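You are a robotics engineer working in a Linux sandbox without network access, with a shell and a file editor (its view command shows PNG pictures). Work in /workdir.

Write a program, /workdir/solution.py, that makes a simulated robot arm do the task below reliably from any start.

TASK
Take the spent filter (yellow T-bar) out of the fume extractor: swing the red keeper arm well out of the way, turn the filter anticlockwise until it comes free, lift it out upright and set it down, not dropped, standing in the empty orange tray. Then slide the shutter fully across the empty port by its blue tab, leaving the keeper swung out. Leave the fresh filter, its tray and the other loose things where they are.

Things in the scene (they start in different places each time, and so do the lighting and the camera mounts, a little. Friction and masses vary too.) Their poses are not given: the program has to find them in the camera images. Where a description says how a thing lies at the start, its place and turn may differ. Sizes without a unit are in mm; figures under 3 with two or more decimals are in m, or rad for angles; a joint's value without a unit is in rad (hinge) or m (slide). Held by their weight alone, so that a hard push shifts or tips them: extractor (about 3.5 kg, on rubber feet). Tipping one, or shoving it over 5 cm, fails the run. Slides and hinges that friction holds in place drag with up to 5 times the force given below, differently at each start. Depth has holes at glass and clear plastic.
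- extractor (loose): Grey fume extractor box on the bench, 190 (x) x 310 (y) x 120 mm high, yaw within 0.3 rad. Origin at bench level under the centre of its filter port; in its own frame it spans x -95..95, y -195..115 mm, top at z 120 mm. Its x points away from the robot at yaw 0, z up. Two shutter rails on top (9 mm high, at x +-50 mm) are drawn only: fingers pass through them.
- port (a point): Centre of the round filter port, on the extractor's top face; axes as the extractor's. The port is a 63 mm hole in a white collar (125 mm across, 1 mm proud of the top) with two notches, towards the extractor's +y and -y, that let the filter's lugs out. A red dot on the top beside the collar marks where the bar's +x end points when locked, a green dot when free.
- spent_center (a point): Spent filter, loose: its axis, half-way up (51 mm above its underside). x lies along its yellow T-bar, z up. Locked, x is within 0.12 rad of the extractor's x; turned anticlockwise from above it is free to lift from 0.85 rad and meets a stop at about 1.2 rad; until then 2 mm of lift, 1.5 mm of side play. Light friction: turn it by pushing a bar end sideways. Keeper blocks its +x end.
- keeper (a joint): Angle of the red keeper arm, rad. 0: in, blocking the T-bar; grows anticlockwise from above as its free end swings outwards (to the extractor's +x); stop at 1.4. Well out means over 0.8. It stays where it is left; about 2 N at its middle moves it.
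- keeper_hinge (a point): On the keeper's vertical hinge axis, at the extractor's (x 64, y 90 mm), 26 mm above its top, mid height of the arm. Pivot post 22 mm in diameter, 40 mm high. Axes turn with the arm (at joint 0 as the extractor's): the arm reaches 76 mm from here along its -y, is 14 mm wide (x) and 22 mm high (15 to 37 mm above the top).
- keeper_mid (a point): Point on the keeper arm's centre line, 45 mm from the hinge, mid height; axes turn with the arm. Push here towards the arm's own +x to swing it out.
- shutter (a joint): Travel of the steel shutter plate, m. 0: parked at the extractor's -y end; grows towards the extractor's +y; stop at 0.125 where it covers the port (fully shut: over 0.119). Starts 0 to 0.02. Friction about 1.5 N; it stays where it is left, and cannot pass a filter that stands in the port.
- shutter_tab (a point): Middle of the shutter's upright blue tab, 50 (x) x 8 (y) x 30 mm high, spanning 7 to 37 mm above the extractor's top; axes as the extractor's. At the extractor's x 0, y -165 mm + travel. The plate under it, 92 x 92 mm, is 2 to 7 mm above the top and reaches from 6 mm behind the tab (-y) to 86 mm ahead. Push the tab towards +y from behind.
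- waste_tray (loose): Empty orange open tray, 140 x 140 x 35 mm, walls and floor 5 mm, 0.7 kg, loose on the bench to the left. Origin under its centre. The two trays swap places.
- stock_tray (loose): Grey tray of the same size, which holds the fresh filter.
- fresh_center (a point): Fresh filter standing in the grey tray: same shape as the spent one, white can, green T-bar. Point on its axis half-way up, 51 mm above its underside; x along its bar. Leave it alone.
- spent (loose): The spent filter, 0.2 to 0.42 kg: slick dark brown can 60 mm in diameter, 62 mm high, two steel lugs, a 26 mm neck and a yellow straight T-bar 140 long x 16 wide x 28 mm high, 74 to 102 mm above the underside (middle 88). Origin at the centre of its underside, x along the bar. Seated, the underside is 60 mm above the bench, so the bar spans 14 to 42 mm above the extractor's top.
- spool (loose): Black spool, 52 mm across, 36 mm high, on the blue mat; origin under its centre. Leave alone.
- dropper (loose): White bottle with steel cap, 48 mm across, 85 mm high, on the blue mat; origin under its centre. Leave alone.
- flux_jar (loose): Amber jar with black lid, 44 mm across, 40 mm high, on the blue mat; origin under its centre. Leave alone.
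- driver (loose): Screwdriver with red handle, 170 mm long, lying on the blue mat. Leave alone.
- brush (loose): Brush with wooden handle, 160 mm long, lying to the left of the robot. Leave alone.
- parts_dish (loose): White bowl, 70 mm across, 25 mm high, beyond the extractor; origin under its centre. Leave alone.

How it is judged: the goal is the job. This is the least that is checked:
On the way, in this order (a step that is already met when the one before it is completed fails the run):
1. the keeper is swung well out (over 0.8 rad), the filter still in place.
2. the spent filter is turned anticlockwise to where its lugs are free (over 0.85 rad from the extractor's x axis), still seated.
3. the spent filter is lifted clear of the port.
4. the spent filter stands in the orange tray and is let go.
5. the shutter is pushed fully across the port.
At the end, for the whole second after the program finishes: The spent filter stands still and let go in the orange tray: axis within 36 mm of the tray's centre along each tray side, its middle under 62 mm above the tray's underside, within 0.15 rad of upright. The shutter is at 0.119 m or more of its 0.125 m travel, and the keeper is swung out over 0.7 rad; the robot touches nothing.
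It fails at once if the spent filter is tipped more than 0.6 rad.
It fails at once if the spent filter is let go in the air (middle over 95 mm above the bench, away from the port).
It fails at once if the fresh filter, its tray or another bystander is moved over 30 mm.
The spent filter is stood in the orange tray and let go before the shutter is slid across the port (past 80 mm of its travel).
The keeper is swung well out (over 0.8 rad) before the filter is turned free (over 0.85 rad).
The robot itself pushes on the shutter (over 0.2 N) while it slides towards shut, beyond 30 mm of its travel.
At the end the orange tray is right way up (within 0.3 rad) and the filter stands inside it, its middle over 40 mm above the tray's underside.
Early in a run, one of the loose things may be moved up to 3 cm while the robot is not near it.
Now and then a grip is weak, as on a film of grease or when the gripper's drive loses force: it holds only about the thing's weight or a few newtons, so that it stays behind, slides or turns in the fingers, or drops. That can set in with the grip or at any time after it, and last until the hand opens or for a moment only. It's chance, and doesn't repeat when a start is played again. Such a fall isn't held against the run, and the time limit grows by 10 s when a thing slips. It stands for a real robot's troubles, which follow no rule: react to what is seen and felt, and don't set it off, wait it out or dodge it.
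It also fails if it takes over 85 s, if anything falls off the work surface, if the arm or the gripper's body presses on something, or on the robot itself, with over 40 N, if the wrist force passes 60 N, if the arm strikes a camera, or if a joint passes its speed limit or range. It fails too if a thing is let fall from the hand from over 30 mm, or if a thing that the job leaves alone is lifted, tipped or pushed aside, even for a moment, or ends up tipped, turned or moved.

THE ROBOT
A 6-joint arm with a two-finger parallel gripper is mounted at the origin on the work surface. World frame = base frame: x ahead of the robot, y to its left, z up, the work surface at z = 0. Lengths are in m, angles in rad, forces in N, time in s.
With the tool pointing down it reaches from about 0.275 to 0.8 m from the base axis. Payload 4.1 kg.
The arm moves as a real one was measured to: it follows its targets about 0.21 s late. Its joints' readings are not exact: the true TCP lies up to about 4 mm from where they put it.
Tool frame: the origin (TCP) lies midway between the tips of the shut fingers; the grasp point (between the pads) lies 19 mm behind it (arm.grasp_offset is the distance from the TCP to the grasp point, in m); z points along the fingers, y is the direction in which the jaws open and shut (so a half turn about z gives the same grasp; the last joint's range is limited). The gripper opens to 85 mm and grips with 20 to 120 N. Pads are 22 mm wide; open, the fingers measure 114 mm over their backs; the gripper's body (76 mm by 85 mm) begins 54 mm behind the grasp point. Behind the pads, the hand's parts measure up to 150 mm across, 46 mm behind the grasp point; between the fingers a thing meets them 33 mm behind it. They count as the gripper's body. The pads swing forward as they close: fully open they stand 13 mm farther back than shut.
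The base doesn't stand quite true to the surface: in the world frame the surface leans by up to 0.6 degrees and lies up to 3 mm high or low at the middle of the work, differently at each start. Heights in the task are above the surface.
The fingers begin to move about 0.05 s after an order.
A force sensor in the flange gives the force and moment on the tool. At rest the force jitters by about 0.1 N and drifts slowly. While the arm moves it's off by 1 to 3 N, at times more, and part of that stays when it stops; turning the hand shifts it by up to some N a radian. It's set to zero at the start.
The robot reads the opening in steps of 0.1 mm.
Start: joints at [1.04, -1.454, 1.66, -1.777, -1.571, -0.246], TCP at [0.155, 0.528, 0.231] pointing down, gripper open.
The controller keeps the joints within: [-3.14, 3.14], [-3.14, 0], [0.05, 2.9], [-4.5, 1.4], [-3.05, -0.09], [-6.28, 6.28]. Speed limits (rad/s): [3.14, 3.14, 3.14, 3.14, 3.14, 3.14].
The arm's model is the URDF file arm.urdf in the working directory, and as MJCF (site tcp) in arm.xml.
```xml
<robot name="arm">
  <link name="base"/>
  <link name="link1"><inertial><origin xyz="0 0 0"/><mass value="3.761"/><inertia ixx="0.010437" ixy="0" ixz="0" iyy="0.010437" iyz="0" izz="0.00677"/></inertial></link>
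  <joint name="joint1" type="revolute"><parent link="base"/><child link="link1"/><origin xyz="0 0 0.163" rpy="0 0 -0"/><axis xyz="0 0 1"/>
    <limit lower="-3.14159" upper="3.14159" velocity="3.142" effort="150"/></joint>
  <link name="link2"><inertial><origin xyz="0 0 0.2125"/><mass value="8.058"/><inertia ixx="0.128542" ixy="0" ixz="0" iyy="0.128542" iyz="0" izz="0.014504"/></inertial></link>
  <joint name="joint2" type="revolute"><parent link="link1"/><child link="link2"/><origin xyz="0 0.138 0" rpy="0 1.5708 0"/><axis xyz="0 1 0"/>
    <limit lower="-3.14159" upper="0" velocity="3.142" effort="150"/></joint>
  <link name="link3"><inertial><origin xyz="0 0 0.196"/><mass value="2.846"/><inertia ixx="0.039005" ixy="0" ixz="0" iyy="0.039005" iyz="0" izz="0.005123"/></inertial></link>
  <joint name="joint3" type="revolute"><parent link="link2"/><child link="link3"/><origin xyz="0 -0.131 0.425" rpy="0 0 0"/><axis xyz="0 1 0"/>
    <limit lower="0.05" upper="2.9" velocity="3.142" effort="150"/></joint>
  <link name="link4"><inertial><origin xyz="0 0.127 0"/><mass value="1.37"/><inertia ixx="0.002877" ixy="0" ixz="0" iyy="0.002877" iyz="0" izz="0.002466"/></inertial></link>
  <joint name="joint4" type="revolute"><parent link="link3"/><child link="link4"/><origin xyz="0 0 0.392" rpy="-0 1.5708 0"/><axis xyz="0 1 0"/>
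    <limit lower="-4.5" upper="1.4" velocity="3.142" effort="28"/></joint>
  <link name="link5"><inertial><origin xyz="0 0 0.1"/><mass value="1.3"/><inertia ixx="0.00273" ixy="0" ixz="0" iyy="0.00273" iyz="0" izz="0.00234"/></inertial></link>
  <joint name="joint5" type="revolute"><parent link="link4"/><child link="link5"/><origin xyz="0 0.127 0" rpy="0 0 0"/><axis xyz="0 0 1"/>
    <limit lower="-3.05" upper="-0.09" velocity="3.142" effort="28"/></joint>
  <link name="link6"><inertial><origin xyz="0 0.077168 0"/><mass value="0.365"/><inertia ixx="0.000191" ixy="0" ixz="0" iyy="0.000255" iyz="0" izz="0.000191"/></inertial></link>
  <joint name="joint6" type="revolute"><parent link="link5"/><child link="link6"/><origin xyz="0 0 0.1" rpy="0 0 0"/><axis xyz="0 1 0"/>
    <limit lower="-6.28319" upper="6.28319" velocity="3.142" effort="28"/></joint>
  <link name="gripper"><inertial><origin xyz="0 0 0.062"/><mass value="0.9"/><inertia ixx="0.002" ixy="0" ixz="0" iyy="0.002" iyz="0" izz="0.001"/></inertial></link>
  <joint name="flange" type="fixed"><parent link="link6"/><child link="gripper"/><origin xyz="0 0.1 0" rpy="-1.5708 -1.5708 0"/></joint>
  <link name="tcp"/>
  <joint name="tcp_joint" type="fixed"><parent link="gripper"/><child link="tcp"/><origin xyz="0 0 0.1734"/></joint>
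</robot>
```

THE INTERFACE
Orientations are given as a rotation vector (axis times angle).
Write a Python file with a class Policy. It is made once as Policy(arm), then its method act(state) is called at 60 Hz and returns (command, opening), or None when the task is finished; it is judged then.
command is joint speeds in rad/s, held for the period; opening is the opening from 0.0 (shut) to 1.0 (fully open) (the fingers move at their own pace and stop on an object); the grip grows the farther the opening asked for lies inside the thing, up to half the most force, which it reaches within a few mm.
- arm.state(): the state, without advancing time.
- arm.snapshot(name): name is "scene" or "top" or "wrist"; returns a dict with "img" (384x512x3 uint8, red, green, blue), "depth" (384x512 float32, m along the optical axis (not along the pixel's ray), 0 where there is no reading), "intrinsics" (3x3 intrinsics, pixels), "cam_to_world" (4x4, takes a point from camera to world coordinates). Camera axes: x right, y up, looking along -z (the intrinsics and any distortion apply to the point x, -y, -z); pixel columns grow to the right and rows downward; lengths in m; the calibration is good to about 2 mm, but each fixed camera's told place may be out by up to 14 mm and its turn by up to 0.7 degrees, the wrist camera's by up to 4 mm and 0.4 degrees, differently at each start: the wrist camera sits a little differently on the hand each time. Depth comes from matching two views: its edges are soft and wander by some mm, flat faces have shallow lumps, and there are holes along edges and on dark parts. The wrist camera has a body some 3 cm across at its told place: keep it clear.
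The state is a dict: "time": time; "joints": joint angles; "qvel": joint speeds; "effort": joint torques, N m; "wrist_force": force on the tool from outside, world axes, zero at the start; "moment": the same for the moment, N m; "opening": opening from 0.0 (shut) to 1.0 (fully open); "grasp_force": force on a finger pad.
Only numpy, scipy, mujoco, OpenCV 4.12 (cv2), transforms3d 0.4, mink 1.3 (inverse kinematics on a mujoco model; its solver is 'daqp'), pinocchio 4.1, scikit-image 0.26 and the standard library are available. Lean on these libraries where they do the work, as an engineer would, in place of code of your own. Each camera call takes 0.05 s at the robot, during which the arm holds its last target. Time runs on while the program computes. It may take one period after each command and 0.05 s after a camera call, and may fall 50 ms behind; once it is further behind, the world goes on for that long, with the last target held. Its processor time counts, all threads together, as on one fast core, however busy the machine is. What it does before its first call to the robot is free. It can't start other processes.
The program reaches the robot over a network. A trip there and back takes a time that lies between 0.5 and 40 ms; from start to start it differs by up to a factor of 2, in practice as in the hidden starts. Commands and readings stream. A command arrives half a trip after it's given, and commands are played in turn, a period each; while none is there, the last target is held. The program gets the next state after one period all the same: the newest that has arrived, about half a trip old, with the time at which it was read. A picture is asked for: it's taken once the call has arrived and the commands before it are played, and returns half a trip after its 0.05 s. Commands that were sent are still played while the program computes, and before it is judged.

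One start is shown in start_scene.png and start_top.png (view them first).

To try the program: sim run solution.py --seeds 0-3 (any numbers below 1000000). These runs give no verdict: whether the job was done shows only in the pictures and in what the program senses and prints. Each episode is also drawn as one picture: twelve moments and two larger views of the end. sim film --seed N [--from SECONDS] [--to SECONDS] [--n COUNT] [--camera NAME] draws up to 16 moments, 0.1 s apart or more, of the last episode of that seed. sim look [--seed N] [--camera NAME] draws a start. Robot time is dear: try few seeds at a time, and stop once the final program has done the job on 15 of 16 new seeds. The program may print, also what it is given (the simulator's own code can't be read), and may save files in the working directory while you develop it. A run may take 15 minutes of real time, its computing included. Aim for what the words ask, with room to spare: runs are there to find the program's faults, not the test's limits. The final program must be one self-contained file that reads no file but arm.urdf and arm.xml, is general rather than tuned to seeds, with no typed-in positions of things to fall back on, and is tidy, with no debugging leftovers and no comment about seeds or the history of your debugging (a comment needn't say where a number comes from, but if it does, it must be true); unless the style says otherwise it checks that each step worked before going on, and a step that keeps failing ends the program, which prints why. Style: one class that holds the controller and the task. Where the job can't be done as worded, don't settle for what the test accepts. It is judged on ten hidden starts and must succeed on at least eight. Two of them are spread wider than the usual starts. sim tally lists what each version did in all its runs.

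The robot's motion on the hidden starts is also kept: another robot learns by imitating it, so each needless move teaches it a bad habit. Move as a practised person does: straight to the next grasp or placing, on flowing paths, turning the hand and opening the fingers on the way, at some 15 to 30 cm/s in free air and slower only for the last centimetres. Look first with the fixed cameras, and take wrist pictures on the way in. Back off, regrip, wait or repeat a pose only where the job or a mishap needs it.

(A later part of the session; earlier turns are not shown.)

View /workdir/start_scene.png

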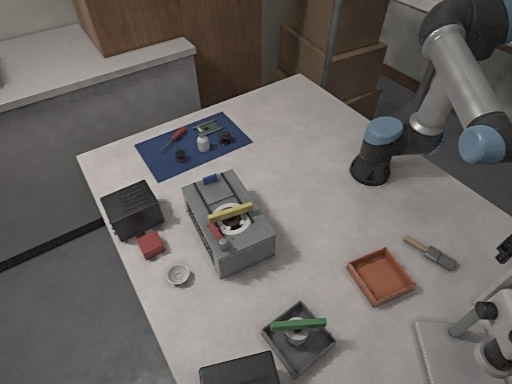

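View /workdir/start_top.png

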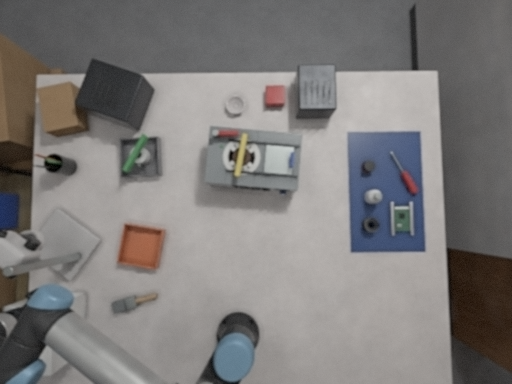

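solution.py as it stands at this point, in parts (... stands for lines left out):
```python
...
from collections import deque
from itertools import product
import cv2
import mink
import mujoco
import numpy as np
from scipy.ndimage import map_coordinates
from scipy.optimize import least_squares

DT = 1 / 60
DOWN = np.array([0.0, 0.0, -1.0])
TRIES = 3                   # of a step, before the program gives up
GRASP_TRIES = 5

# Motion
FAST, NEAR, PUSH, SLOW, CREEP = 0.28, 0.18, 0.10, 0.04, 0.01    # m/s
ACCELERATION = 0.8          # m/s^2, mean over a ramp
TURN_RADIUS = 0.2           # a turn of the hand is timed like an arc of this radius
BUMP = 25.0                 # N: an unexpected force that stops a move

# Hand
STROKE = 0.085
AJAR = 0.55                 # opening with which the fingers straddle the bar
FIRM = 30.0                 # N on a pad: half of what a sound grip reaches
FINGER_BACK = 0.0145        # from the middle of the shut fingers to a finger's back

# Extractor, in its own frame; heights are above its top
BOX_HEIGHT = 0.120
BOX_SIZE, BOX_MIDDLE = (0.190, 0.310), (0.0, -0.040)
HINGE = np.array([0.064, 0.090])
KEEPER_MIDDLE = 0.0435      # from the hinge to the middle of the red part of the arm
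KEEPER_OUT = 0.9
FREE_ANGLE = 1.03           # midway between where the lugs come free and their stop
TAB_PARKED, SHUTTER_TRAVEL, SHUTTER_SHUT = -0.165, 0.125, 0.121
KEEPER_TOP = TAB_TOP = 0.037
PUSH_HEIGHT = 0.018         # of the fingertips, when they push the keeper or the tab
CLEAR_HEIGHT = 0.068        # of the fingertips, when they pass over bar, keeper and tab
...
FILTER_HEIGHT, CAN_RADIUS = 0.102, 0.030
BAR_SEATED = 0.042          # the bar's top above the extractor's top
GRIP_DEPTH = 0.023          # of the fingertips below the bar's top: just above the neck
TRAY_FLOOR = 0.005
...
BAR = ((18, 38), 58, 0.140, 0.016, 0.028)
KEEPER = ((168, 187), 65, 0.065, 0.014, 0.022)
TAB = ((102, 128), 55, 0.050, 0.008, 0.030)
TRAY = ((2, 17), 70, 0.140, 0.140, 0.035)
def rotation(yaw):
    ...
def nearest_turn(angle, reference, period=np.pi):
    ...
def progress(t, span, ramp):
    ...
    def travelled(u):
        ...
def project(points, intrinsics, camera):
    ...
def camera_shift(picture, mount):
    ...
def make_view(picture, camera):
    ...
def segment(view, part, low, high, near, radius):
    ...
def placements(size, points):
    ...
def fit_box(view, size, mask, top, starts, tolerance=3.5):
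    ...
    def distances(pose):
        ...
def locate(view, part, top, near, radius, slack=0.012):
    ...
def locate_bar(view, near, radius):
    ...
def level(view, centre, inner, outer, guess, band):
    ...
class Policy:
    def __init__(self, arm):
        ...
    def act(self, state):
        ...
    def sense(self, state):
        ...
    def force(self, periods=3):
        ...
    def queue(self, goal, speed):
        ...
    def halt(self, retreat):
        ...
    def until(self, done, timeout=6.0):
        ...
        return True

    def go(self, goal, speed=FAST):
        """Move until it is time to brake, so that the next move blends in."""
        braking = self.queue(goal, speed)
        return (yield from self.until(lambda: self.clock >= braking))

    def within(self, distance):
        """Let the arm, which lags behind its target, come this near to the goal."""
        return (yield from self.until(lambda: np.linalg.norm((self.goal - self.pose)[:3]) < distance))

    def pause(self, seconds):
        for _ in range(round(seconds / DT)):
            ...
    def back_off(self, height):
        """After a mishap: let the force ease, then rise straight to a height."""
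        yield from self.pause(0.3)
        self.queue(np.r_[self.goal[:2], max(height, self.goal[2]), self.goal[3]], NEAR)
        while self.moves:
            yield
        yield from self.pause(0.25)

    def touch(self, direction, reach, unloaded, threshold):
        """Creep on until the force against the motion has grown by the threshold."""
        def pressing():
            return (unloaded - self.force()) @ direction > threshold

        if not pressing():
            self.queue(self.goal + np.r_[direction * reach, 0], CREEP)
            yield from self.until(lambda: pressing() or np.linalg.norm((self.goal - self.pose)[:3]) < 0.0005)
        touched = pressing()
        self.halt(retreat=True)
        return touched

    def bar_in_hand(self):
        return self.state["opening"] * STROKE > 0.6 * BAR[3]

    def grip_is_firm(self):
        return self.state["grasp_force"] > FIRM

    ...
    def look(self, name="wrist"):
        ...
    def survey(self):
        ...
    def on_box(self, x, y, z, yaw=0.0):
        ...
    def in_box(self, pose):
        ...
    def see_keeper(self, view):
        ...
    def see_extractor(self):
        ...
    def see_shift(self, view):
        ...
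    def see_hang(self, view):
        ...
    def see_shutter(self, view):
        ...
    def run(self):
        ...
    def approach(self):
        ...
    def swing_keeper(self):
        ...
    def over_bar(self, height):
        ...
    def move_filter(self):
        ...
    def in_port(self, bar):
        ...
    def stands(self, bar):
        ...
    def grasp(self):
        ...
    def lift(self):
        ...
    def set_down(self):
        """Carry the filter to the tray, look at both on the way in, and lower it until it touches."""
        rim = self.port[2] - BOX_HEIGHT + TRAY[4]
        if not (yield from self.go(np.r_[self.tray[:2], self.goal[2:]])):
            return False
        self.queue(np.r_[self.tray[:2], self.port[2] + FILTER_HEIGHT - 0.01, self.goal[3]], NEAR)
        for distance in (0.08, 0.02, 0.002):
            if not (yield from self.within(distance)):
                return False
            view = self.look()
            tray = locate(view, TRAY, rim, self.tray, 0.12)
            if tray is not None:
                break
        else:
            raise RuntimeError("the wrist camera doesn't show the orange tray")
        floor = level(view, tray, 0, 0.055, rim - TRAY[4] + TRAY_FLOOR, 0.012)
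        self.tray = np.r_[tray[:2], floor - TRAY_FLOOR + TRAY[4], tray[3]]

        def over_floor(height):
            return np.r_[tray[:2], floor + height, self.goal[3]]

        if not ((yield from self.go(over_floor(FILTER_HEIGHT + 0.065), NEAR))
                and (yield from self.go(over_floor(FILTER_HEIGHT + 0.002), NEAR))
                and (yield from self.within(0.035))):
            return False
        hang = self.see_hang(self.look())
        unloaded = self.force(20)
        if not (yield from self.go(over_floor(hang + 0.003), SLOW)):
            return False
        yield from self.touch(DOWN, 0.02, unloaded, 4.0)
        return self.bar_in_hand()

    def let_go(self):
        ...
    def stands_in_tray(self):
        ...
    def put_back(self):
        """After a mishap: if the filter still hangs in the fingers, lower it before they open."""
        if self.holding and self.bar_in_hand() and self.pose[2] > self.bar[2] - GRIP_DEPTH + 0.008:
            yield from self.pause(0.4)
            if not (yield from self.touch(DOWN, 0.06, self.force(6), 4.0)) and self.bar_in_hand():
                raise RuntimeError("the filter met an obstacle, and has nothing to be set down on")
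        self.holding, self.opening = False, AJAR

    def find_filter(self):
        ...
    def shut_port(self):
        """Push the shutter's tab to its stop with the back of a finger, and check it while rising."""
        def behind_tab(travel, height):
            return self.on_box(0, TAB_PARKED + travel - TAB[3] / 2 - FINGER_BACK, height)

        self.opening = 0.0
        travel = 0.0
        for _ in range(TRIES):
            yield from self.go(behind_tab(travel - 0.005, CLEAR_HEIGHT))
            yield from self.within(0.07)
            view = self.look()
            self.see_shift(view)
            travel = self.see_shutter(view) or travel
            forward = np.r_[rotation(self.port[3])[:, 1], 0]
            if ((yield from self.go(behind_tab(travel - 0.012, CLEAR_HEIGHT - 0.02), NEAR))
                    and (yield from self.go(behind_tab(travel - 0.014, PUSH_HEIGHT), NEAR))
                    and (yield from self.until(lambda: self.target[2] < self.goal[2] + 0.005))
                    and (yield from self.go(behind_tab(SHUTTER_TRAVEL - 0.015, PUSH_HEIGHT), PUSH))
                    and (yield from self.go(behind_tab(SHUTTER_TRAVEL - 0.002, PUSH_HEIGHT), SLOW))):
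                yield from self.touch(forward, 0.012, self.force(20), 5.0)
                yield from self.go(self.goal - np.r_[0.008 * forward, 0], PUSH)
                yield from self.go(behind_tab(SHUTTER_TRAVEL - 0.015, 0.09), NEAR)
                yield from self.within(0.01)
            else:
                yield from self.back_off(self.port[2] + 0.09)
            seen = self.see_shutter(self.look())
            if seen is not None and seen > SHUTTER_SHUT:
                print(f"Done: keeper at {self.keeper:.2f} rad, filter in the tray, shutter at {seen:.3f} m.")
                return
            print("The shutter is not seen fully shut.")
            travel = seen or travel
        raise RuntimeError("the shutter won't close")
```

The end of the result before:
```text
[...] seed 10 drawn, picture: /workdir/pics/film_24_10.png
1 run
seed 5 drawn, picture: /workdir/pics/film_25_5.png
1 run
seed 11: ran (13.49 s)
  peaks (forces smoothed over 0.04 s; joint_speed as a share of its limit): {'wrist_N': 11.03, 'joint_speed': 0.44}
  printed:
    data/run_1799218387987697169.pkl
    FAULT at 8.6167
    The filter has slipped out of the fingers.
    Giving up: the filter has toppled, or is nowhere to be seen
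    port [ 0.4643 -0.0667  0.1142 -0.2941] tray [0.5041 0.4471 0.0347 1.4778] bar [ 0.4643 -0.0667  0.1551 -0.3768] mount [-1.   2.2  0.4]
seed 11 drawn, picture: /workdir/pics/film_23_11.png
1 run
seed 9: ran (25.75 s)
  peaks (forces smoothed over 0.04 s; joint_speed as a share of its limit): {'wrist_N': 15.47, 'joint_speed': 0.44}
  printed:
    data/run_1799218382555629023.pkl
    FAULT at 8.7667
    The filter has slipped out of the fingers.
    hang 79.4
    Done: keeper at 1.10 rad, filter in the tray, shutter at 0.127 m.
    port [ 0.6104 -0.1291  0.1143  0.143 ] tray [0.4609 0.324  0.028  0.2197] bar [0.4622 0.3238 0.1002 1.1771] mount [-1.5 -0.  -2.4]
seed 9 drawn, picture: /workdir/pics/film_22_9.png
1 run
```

```bash
cd /workdir; sim film --seed 10 --from 10.7 --to 11.4 --n 8 --camera wrist; sim film --seed 11 --from 8.6 --to 9.8 --n 12; ls -t pics | head -2
```

View /workdir/pics/film_23_11.png

```text
picture: /workdir/pics/part_2_10.png
picture: /workdir/pics/part_3_11.png
part_3_11.png
part_2_10.png
```

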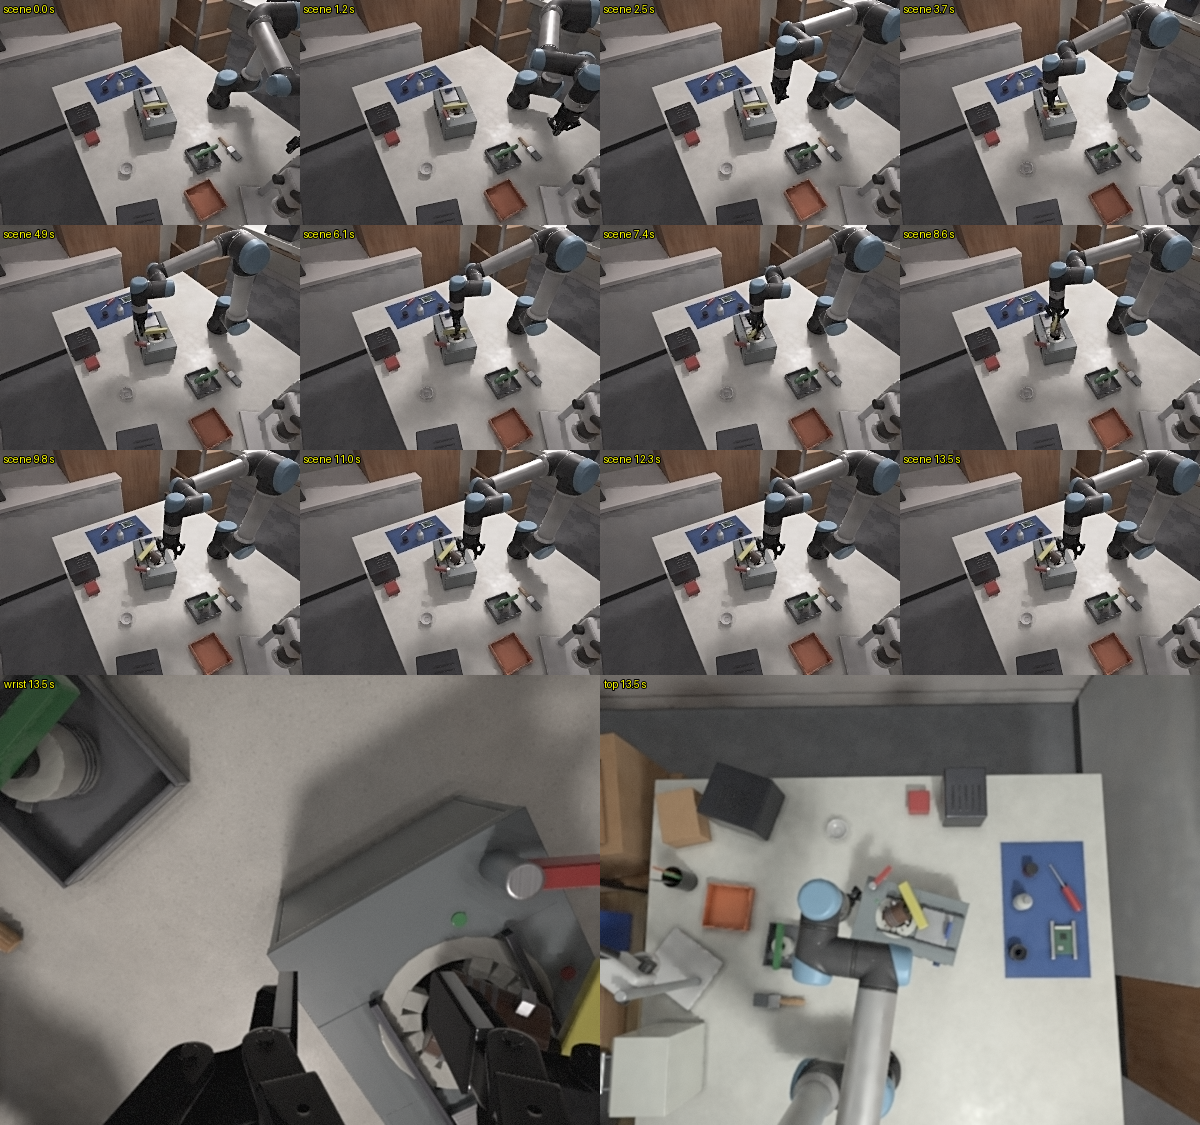

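```bash
cd /workdir; python - <<'E'
s=open('solution.py').read()
def rep(a,b):
    global s
    assert s.count(a)==1,a
    s=s.replace(a,b)
def between(a,b,new):
    global s
    i=s.index(a);j=s.index(b,i) if b else len(s);s=s[:i]+new+s[j:]
rep("0.28, 0.18, 0.10, 0.04, 0.01 ","0.28, 0.18, 0.10, 0.03, 0.01 ")
rep("# N: an unexpected force that stops a move\n","# N: an unexpected force that stops a move\nTOUCH = 5.0                 # N: the rise in force that tells of an expected contact\n")
between("    def within(","    def pause",'''    def remaining(self):
        """How far the arm, which lags behind its target, still is from the goal."""
        return np.linalg.norm((self.goal - self.pose)[:3])

    def within(self, distance):
        return (yield from self.until(lambda: self.remaining() < distance))

''')
between("    def touch(","    def bar_in_hand",'''    def touch(self, expected, direction, threshold=TOUCH):
        """Feel along a direction for a contact that is expected at a pose, and stop on it."""
        unloaded, step = self.force(20), np.r_[direction, 0]

        def pressing():
            return (unloaded - self.force()) @ direction > threshold

        braking = self.queue(expected - 0.002 * step, SLOW)
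        clear = yield from self.until(lambda: pressing() or self.clock >= braking)
        earlier = np.inf
        for _ in range(TRIES):
            if clear and not pressing():
                self.queue(expected + 0.012 * step, CREEP)
                clear = yield from self.until(lambda: pressing() or self.remaining() < 0.001, timeout=8)
            if not clear or not pressing():
                break
            self.halt(retreat=True)
            short = (expected - self.pose) @ step
            if short < 0.003 or abs(short - earlier) < 0.002:
                return True
            earlier = short     # an early contact counts once it is felt twice at the same place
            yield from self.pause(0.4)
        return False

''')
rep('''        hang = self.see_hang(self.look())
        unloaded = self.force(20)
        if not (yield from self.go(over_floor(hang + 0.003), SLOW)):
            return False
        yield from self.touch(DOWN, 0.02, unloaded, 4.0)
        return self.bar_in_hand()
''','''        touched = yield from self.touch(over_floor(self.see_hang(self.look())), DOWN)
        return touched and self.bar_in_hand()
''')
rep('''            if not (yield from self.touch(DOWN, 0.06, self.force(6), 4.0)) and self.bar_in_hand():
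                raise RuntimeError("the filter met an obstacle, and has nothing to be set down on")
''','''            lowered = np.r_[self.goal[:2], self.goal[2] - 0.03, self.goal[3]]
            if not (yield from self.touch(lowered, DOWN)) and self.bar_in_hand():
                raise RuntimeError("the filter can be neither carried on nor set down")
''')
rep('''        """After a mishap: if the filter still hangs in the fingers, lower it before they open."""
        if self.holding and self.bar_in_hand() and self.pose[2] > self.bar[2] - GRIP_DEPTH + 0.008:
''','''        """After a mishap: if the filter still hangs in the fingers, lower it before they open."""
        moved = np.linalg.norm((self.over_bar(-GRIP_DEPTH) - self.pose)[:3]) > 0.008
        if self.holding and self.bar_in_hand() and moved:
''')
rep('''        travel = 0.0
        for _ in range(TRIES):''','''        travel = 0.0
        for attempt in range(TRIES):''')
rep('''                    and (yield from self.go(behind_tab(SHUTTER_TRAVEL - 0.015, PUSH_HEIGHT), PUSH))
                    and (yield from self.go(behind_tab(SHUTTER_TRAVEL - 0.002, PUSH_HEIGHT), SLOW))):
                yield from self.touch(forward, 0.012, self.force(20), 5.0)
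''','''                    and (yield from self.go(behind_tab(SHUTTER_TRAVEL - 0.015, PUSH_HEIGHT), PUSH))):
                stop = behind_tab(SHUTTER_TRAVEL, PUSH_HEIGHT)
                yield from self.touch(stop, forward, TOUCH * (1 + attempt))
''')
rep("FINGER_BACK = 0.0145 ","FINGER_BACK = 0.0135 ")
# a bump against the floor is a contact too
open('solution.py','w').write(s)
E
sed -n '/^    # ---- Controller/,$p' solution.py
```

```text
    # ---- Controller

    def act(self, state):
        self.sense(state)
        try:
            next(self.job)
        except StopIteration:
            return None
        except RuntimeError as failure:
            print("Giving up:", failure)
            return None
        self.clock += DT
        self.moves = [move for move in self.moves if self.clock < sum(move[:3])]
        self.target = self.goal - sum(step * (1 - progress(self.clock - start, span, ramp))
                                      for start, span, ramp, step in self.moves)
        turn = mink.SO3.from_rpy_radians(np.pi, 0, self.target[3])
        self.tool_task.set_target(mink.SE3.from_rotation_and_translation(turn, self.target[:3]))
        speeds = mink.solve_ik(self.commanded, [self.tool_task], DT, "daqp", 1e-6, limits=self.limits)
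        self.commanded.integrate_inplace(speeds, DT)
        return speeds, self.opening

    def sense(self, state):
        self.state = state
        self.measured.update(state["joints"])
        self.tool = self.measured.get_transform_frame_to_world("tcp", "site").as_matrix()
        yaw = nearest_turn(np.arctan2(self.tool[1, 0], self.tool[0, 0]), self.goal[3], 2 * np.pi)
        self.pose = np.r_[self.tool[:3, 3], yaw]
        self.forces.append(state["wrist_force"])

    def force(self, periods=3):
        return np.mean(list(self.forces)[-periods:], axis=0)

    def queue(self, goal, speed):
        """Add a straight move to those under way; returns the time at which it begins to brake."""
        step = goal - self.goal
        length = max(np.linalg.norm(step[:3]), abs(step[3]) * TURN_RADIUS)
        ramp = max(0.15, min(speed / ACCELERATION, np.sqrt(length / ACCELERATION)))
        span = max(length / speed, ramp)
        self.moves.append((self.clock, span, ramp, step))
        self.goal = np.array(goal, float)
        return self.clock + span

    def halt(self, retreat):
        """Drop the queued moves; with retreat, also take back what the arm has yet to follow."""
        self.moves, self.goal = [], self.target.copy()
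        if retreat:
            self.moves.append((self.clock, 0.04, 0.04, self.pose - self.goal))
            self.goal = self.pose.copy()

    def until(self, done, timeout=6.0):
        """Let time pass until done(). False if a bump or the loss of the filter comes first."""
        deadline = self.clock + timeout
        while not done() and self.clock < deadline:
            yield
            if np.linalg.norm(self.force()) > BUMP:
                print(f"Stopped by a force of {np.linalg.norm(self.force()):.0f} N.")
                self.halt(retreat=True)
                return False
            if self.holding and not self.bar_in_hand():
                print("The filter has slipped out of the fingers.")
                self.halt(retreat=False)
                return False
        return True

    def go(self, goal, speed=FAST):
        """Move until it is time to brake, so that the next move blends in."""
        braking = self.queue(goal, speed)
        return (yield from self.until(lambda: self.clock >= braking))

    def remaining(self):
        """How far the arm, which lags behind its target, still is from the goal."""
        return np.linalg.norm((self.goal - self.pose)[:3])

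    def within(self, distance):
        return (yield from self.until(lambda: self.remaining() < distance))

    def pause(self, seconds):
        for _ in range(round(seconds / DT)):
            yield

    def back_off(self, height):
        """After a mishap: let the force ease, then rise straight to a height."""
        yield from self.pause(0.3)
        self.queue(np.r_[self.goal[:2], max(height, self.goal[2]), self.goal[3]], NEAR)
        while self.moves:
            yield
        yield from self.pause(0.25)

    def touch(self, expected, direction, threshold=TOUCH):
        """Feel along a direction for a contact that is expected at a pose, and stop on it."""
        unloaded, step = self.force(20), np.r_[direction, 0]

        def pressing():
            return (unloaded - self.force()) @ direction > threshold

        braking = self.queue(expected - 0.002 * step, SLOW)
        clear = yield from self.until(lambda: pressing() or self.clock >= braking)
        earlier = np.inf
        for _ in range(TRIES):
            if clear and not pressing():
                self.queue(expected + 0.012 * step, CREEP)
                clear = yield from self.until(lambda: pressing() or self.remaining() < 0.001, timeout=8)
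            if not clear or not pressing():
                break
            self.halt(retreat=True)
            short = (expected - self.pose) @ step
            if short < 0.003 or abs(short - earlier) < 0.002:
                return True
            earlier = short     # an early contact counts once it is felt twice at the same place
            yield from self.pause(0.4)
        return False

    def bar_in_hand(self):
        return self.state["opening"] * STROKE > 0.6 * BAR[3]

    def grip_is_firm(self):
        return self.state["grasp_force"] > FIRM

    # ---- Looking

    def look(self, name="wrist"):
        picture = self.arm.snapshot(name)
        return make_view(picture, picture["cam_to_world"] @ (self.mount if name == "wrist" else np.eye(4)))

    def survey(self):
        """Find filter and tray roughly with the fixed cameras, and calibrate the wrist camera."""
        ahead = np.array([0.5, 0.0])    # middle of the arm's reach
        for name in ("top", "scene") * TRIES:
            view = self.look(name)
            bench = level(view, ahead, 0, 0.4, 0.0, 0.05)
            if self.bar is None:
                self.bar = locate(view, BAR, bench + BOX_HEIGHT + BAR_SEATED, ahead, 0.45, 0.03)
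            if self.tray is None:
                self.tray = locate(view, TRAY, bench + TRAY[4], ahead, 0.6, 0.02)
            if self.bar is not None and self.tray is not None:
                break
        else:
            raise RuntimeError("the fixed cameras don't show the spent filter and the orange tray")
        self.port = np.r_[self.bar[:2], BOX_HEIGHT, nearest_turn(self.bar[3], 0)]
        picture = self.arm.snapshot("wrist")
        told = np.linalg.inv(self.tool) @ picture["cam_to_world"]
        self.mount[:3, 3] = camera_shift(picture, told) @ told[:3, :3]
        self.camera_to_tool = np.linalg.inv(told @ self.mount)

    def on_box(self, x, y, z, yaw=0.0):
        """World pose of a pose in the extractor's frame."""
        return self.port + np.r_[rotation(self.port[3]) @ [x, y], z, yaw]

    def in_box(self, pose):
        """A world pose in the extractor's frame."""
        offset = pose - self.port
        return np.r_[offset[:2] @ rotation(self.port[3]), offset[2:]]

    def see_keeper(self, view):
        """The keeper's hinge and world angle, or None."""
        arm = locate(view, KEEPER, self.port[2] + KEEPER_TOP, self.on_box(*HINGE, 0), 0.12)
        if arm is None:
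            return None
        angle = nearest_turn(arm[3] + np.pi / 2, self.port[3] + 0.7)
        return arm[:2] + rotation(angle) @ [0, KEEPER_MIDDLE], angle

    def see_extractor(self):
        """Locate the extractor by its seated filter and its keeper's hinge."""
        view = self.look()
        self.port[2] = level(view, self.port, 0.04, 0.11, self.port[2], 0.015)
        bar = locate(view, BAR, self.port[2] + BAR_SEATED, self.port, 0.15)
        if bar is None:
            return False
        self.bar, self.port[:2] = bar, bar[:2]
        keeper = self.see_keeper(view)
        if keeper is None:
            return False
        hinge = keeper[0] - bar[:2]
        if abs(np.linalg.norm(hinge) - np.linalg.norm(HINGE)) > 0.008:
            return False
        self.port[3] = np.arctan2(hinge[1], hinge[0]) - np.arctan2(HINGE[1], HINGE[0])
        self.keeper = keeper[1] - self.port[3]
        return True

    def see_shift(self, view):
        """Follow the extractor, by the edges of its top, if it has been moved since it was located."""
        middle = self.on_box(*BOX_MIDDLE, 0)
        _, labels, stats, _ = cv2.connectedComponentsWithStats(
            (abs(view["z"] - middle[2]) < 0.015).astype(np.uint8))
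        if len(stats) < 2:
            return
        mask = (labels == 1 + stats[1:, cv2.CC_STAT_AREA].argmax()).astype(np.uint8)
        cv2.fillConvexPoly(mask, cv2.convexHull(cv2.findNonZero(mask)), 1)
        starts = [self.on_box(*np.add(BOX_MIDDLE, shift), 0)[[0, 1, 3]]
                  for shift in product((-0.025, 0, 0.025), repeat=2)]
        box = fit_box(view, (*BOX_SIZE, 0.001), mask, middle[2], starts, tolerance=6)
        if box is not None:
            port = box - np.r_[rotation(box[3]) @ BOX_MIDDLE, 0, 0]
            if 0.007 < np.linalg.norm((port - self.port)[:2]) < 0.06:
                print("The extractor has been moved.")
                self.port = port

    def see_hang(self, view):
        """How far the held filter reaches below the fingertips, for it may have slid or turned."""
        tool = view["camera"] @ self.camera_to_tool
        found = segment(view, BAR, tool[2, 3] - 0.04, tool[2, 3] + 0.07, tool[:3, 3], 0.09)
        if found is not None:
            along, across, _ = ((found[1] - tool[:3, 3]) @ tool[:3, :3]).T
            ridge = (abs(across) < 0.004) & (along > 0.018) & (along < 0.055)
            if ridge.sum() > 100:
                slope, top = np.polyfit(along[ridge], found[1][ridge, 2] - tool[2, 3], 1)
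                tilt = abs(np.arctan(slope))
                return FILTER_HEIGHT * np.cos(tilt) + CAN_RADIUS * np.sin(tilt) - top
        return FILTER_HEIGHT    # the most it can be

    def see_shutter(self, view):
        """The shutter's travel, from the top face of its tab, or None."""
        top = self.on_box(0, TAB_PARKED + SHUTTER_TRAVEL / 2, TAB_TOP)
        found = segment(view, TAB, top[2] - 0.006, top[2] + 0.01, top, 0.09)
        if found is None:
            return None
        return self.in_box(np.r_[np.median(found[1], axis=0), 0])[1] - TAB_PARKED

    # ---- The job

    def run(self):
        self.survey()
        yield from self.approach()
        yield from self.swing_keeper()
        yield from self.move_filter()
        yield from self.shut_port()

    def approach(self):
        """Swing round to above the keeper, and look at the extractor on the way down."""
        self.opening = 0.0
        # Setting off round the base, and upwards, keeps the wrist camera clear of tall things.
        start = self.goal
        yield from self.go(np.r_[0.93 * rotation(-0.15) @ start[:2], start[2] + 0.03, start[3] - 0.15])
        yield from self.go(self.on_box(0.005, 0.05, 0.15))
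        for _ in range(TRIES):
            yield from self.go(self.on_box(0.025, 0.04, CLEAR_HEIGHT), NEAR)
            yield from self.within(0.055)
            if self.see_extractor():
                return
            yield from self.go(self.on_box(0.02, 0.03, 0.18))
            yield from self.within(0.01)
            if self.see_extractor():
                yield from self.go(self.on_box(0.025, 0.04, CLEAR_HEIGHT))
                return
        raise RuntimeError("the wrist camera doesn't show the bar and the keeper")

    def swing_keeper(self):
        """Push the keeper out with the shut fingers, and check it on the way back to the bar."""
        for _ in range(TRIES):
            self.opening = 0.0
            entry = HINGE + rotation(self.keeper) @ [-0.031, -0.054]
            entry[1] = max(entry[1], 0.036)     # clear of the bar
            pushed = ((yield from self.go(self.on_box(*entry, CLEAR_HEIGHT - 0.01), NEAR))
                      and (yield from self.go(self.on_box(*entry, PUSH_HEIGHT), NEAR))
                      and (yield from self.go(self.on_box(0.078, 0.037, PUSH_HEIGHT), PUSH))
                      and (yield from self.go(self.on_box(0.108, 0.052, PUSH_HEIGHT), PUSH))
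                      and (yield from self.go(self.on_box(0.095, 0.036, CLEAR_HEIGHT), NEAR)))
            if not pushed:
                yield from self.back_off(self.port[2] + CLEAR_HEIGHT)
            self.queue(self.over_bar(CLEAR_HEIGHT - BAR_SEATED), NEAR)
            yield from self.until(lambda: self.pose[2] > self.port[2] + 0.04)
            self.opening = AJAR
            yield from self.within(0.04)
            view = self.look()
            bar, keeper = locate_bar(view, self.bar, 0.1), self.see_keeper(view)
            if bar is not None:
                self.bar, self.port[:2] = bar, bar[:2]
            if keeper is not None:
                self.keeper = keeper[1] - self.port[3]
                if self.keeper > KEEPER_OUT:
                    return
            print("The keeper is not seen well out.")
        raise RuntimeError("the keeper won't swing out")

    def over_bar(self, height):
        """The pose that has the jaws across the middle of the bar, the fingertips a height above it."""
        return np.r_[self.bar[:2], self.bar[2] + height, nearest_turn(self.bar[3], self.goal[3])]

    def move_filter(self):
        """Bring the filter to the tray; after a mishap, go on from wherever it has got to."""
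        for _ in range(GRASP_TRIES):
            if ((yield from self.grasp()) and (yield from self.lift())
                    and (yield from self.set_down()) and (yield from self.let_go())):
                return
            yield from self.put_back()
            yield from self.find_filter()
            if self.stands_in_tray():
                return
        raise RuntimeError("the filter could not be brought to the tray")

    def in_port(self, bar):
        return np.linalg.norm((bar - self.port)[:2]) < 0.015

    def stands(self, bar):
        """Whether a level bar is at the height that it has on a standing filter."""
        x, y, height, _ = self.in_box(bar)
        if self.in_port(bar):
            return height > BAR_SEATED - 0.008
        on_top = np.all(abs(np.subtract((x, y), BOX_MIDDLE)) < np.divide(BOX_SIZE, 2))
        return height + (0 if on_top else BOX_HEIGHT) > FILTER_HEIGHT - 0.012

    def grasp(self):
        self.opening = AJAR
        speed = PUSH if self.in_port(self.bar) else SLOW    # a fallen filter may have neighbours
        hover = self.over_bar(0.02)
        if np.linalg.norm((hover - self.goal)[:2]) > 0.015 or abs(hover[3] - self.goal[3]) > 0.15:
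            yield from self.go(self.over_bar(max(0.035, (self.goal[2] - self.bar[2]) / 2)), NEAR)
        if not ((yield from self.go(hover, NEAR))
                and (yield from self.go(self.over_bar(-GRIP_DEPTH), speed))
                and (yield from self.within(0.01))):
            return False
        for _ in range(TRIES):
            self.opening = 0.0
            if not (yield from self.until(self.grip_is_firm, timeout=0.7)) or not self.bar_in_hand():
                break
            if self.grip_is_firm():
                self.holding = True
                return True
            print("The grip feels weak: taking a new one.")
            self.opening = AJAR
            yield from self.until(lambda: self.state["opening"] > 0.35, timeout=1.0)
        return False

    def lift(self):
        """Turn the filter free if it is in the port, and lift it high enough to be carried."""
        if self.in_port(self.bar) and self.bar[2] < self.port[2] + BAR_SEATED + 0.02:
            self.queue(np.r_[self.goal[:3], nearest_turn(self.port[3] + FREE_ANGLE, self.goal[3])], FAST)
            if not (yield from self.until(lambda: not self.moves)):
                return False
            if not self.grip_is_firm():
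                print("The grip has weakened during the turn.")
                return False
            if not (yield from self.go(self.goal + [0, 0, 0.008, 0], SLOW)):
                return False
        # The underside has to pass over the keeper's post.
        height = self.port[2] + 0.055 + FILTER_HEIGHT - GRIP_DEPTH
        self.queue(self.goal + [0, 0, max(height - self.goal[2], 0.04), 0], NEAR)
        return (yield from self.until(lambda: self.goal[2] - self.target[2] < 0.03))

    def set_down(self):
        """Carry the filter to the tray, look at both on the way in, and lower it until it touches."""
        rim = self.port[2] - BOX_HEIGHT + TRAY[4]
        if not (yield from self.go(np.r_[self.tray[:2], self.goal[2:]])):
            return False
        self.queue(np.r_[self.tray[:2], self.port[2] + FILTER_HEIGHT - 0.01, self.goal[3]], NEAR)
        for distance in (0.08, 0.02, 0.002):
            if not (yield from self.within(distance)):
                return False
            view = self.look()
            tray = locate(view, TRAY, rim, self.tray, 0.12)
            if tray is not None:
                break
        else:
            raise RuntimeError("the wrist camera doesn't show the orange tray")
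        floor = level(view, tray, 0, 0.055, rim - TRAY[4] + TRAY_FLOOR, 0.012)
        self.tray = np.r_[tray[:2], floor - TRAY_FLOOR + TRAY[4], tray[3]]

        def over_floor(height):
            return np.r_[tray[:2], floor + height, self.goal[3]]

        if not ((yield from self.go(over_floor(FILTER_HEIGHT + 0.065), NEAR))
                and (yield from self.go(over_floor(FILTER_HEIGHT + 0.002), NEAR))
                and (yield from self.within(0.035))):
            return False
        touched = yield from self.touch(over_floor(self.see_hang(self.look())), DOWN)
        return touched and self.bar_in_hand()

    def let_go(self):
        """Open the fingers, and check the filter while rising."""
        self.holding, self.opening = False, AJAR
        self.bar = self.pose + [0, 0, GRIP_DEPTH, 0]
        yield from self.until(lambda: self.state["opening"] > 0.3, timeout=1.0)
        yield from self.go(np.r_[self.goal[:2], self.port[2] + CLEAR_HEIGHT + 0.01, self.goal[3]])
        yield from self.until(lambda: self.pose[2] > self.bar[2] + 0.015)
        bar = locate_bar(self.look(), self.bar, 0.1)
        if bar is None:
            return False
        self.bar = bar
        return self.stands_in_tray()

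    def stands_in_tray(self):
        offset = (self.bar - self.tray)[:2] @ rotation(self.tray[3])
        height = self.bar[2] - (self.tray[2] - TRAY[4] + TRAY_FLOOR)
        return abs(offset).max() < 0.03 and abs(height - FILTER_HEIGHT) < 0.006

    def put_back(self):
        """After a mishap: if the filter still hangs in the fingers, lower it before they open."""
        moved = np.linalg.norm((self.over_bar(-GRIP_DEPTH) - self.pose)[:3]) > 0.008
        if self.holding and self.bar_in_hand() and moved:
            yield from self.pause(0.4)
            lowered = np.r_[self.goal[:2], self.goal[2] - 0.03, self.goal[3]]
            if not (yield from self.touch(lowered, DOWN)) and self.bar_in_hand():
                raise RuntimeError("the filter can be neither carried on nor set down")
        self.holding, self.opening = False, AJAR

    def find_filter(self):
        """After a mishap: find the filter and come to hover over its bar."""
        clear = self.port[2] + CLEAR_HEIGHT
        yield from self.back_off(clear)
        for _ in range(TRIES):
            for name in ("wrist", "scene", "top"):
                bar = locate_bar(self.look(name), self.pose, 0.4)
                if bar is not None and self.stands(bar):
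                    break
            else:
                yield from self.pause(0.5)      # it may still be rocking
                continue
            self.bar = bar
            hover = self.over_bar(max(0.03, clear - bar[2]))
            if name == "wrist" and np.linalg.norm((hover - self.pose)[:2]) < 0.05:
                return
            if hover[2] > self.goal[2]:
                yield from self.go(np.r_[self.goal[:2], hover[2], self.goal[3]])
            yield from self.go(hover)
            yield from self.within(0.01)
        raise RuntimeError("the filter has toppled, or is nowhere to be seen")

    def shut_port(self):
        """Push the shutter's tab to its stop with the back of a finger, and check it while rising."""
        def behind_tab(travel, height):
            return self.on_box(0, TAB_PARKED + travel - TAB[3] / 2 - FINGER_BACK, height)

        self.opening = 0.0
        travel = 0.0
        for attempt in range(TRIES):
            yield from self.go(behind_tab(travel - 0.005, CLEAR_HEIGHT))
            yield from self.within(0.07)
            view = self.look()
            self.see_shift(view)
            travel = self.see_shutter(view) or travel
            forward = np.r_[rotation(self.port[3])[:, 1], 0]
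            if ((yield from self.go(behind_tab(travel - 0.012, CLEAR_HEIGHT - 0.02), NEAR))
                    and (yield from self.go(behind_tab(travel - 0.014, PUSH_HEIGHT), NEAR))
                    and (yield from self.until(lambda: self.target[2] < self.goal[2] + 0.005))
                    and (yield from self.go(behind_tab(SHUTTER_TRAVEL - 0.015, PUSH_HEIGHT), PUSH))):
                stop = behind_tab(SHUTTER_TRAVEL, PUSH_HEIGHT)
                yield from self.touch(stop, forward, TOUCH * (1 + attempt))
                yield from self.go(self.goal - np.r_[0.008 * forward, 0], PUSH)
                yield from self.go(behind_tab(SHUTTER_TRAVEL - 0.015, 0.09), NEAR)
                yield from self.within(0.01)
            else:
                yield from self.back_off(self.port[2] + 0.09)
            seen = self.see_shutter(self.look())
            if seen is not None and seen > SHUTTER_SHUT:
                print(f"Done: keeper at {self.keeper:.2f} rad, filter in the tray, shutter at {seen:.3f} m.")
                return
            print("The shutter is not seen fully shut.")
            travel = seen or travel
        raise RuntimeError("the shutter won't close")
```

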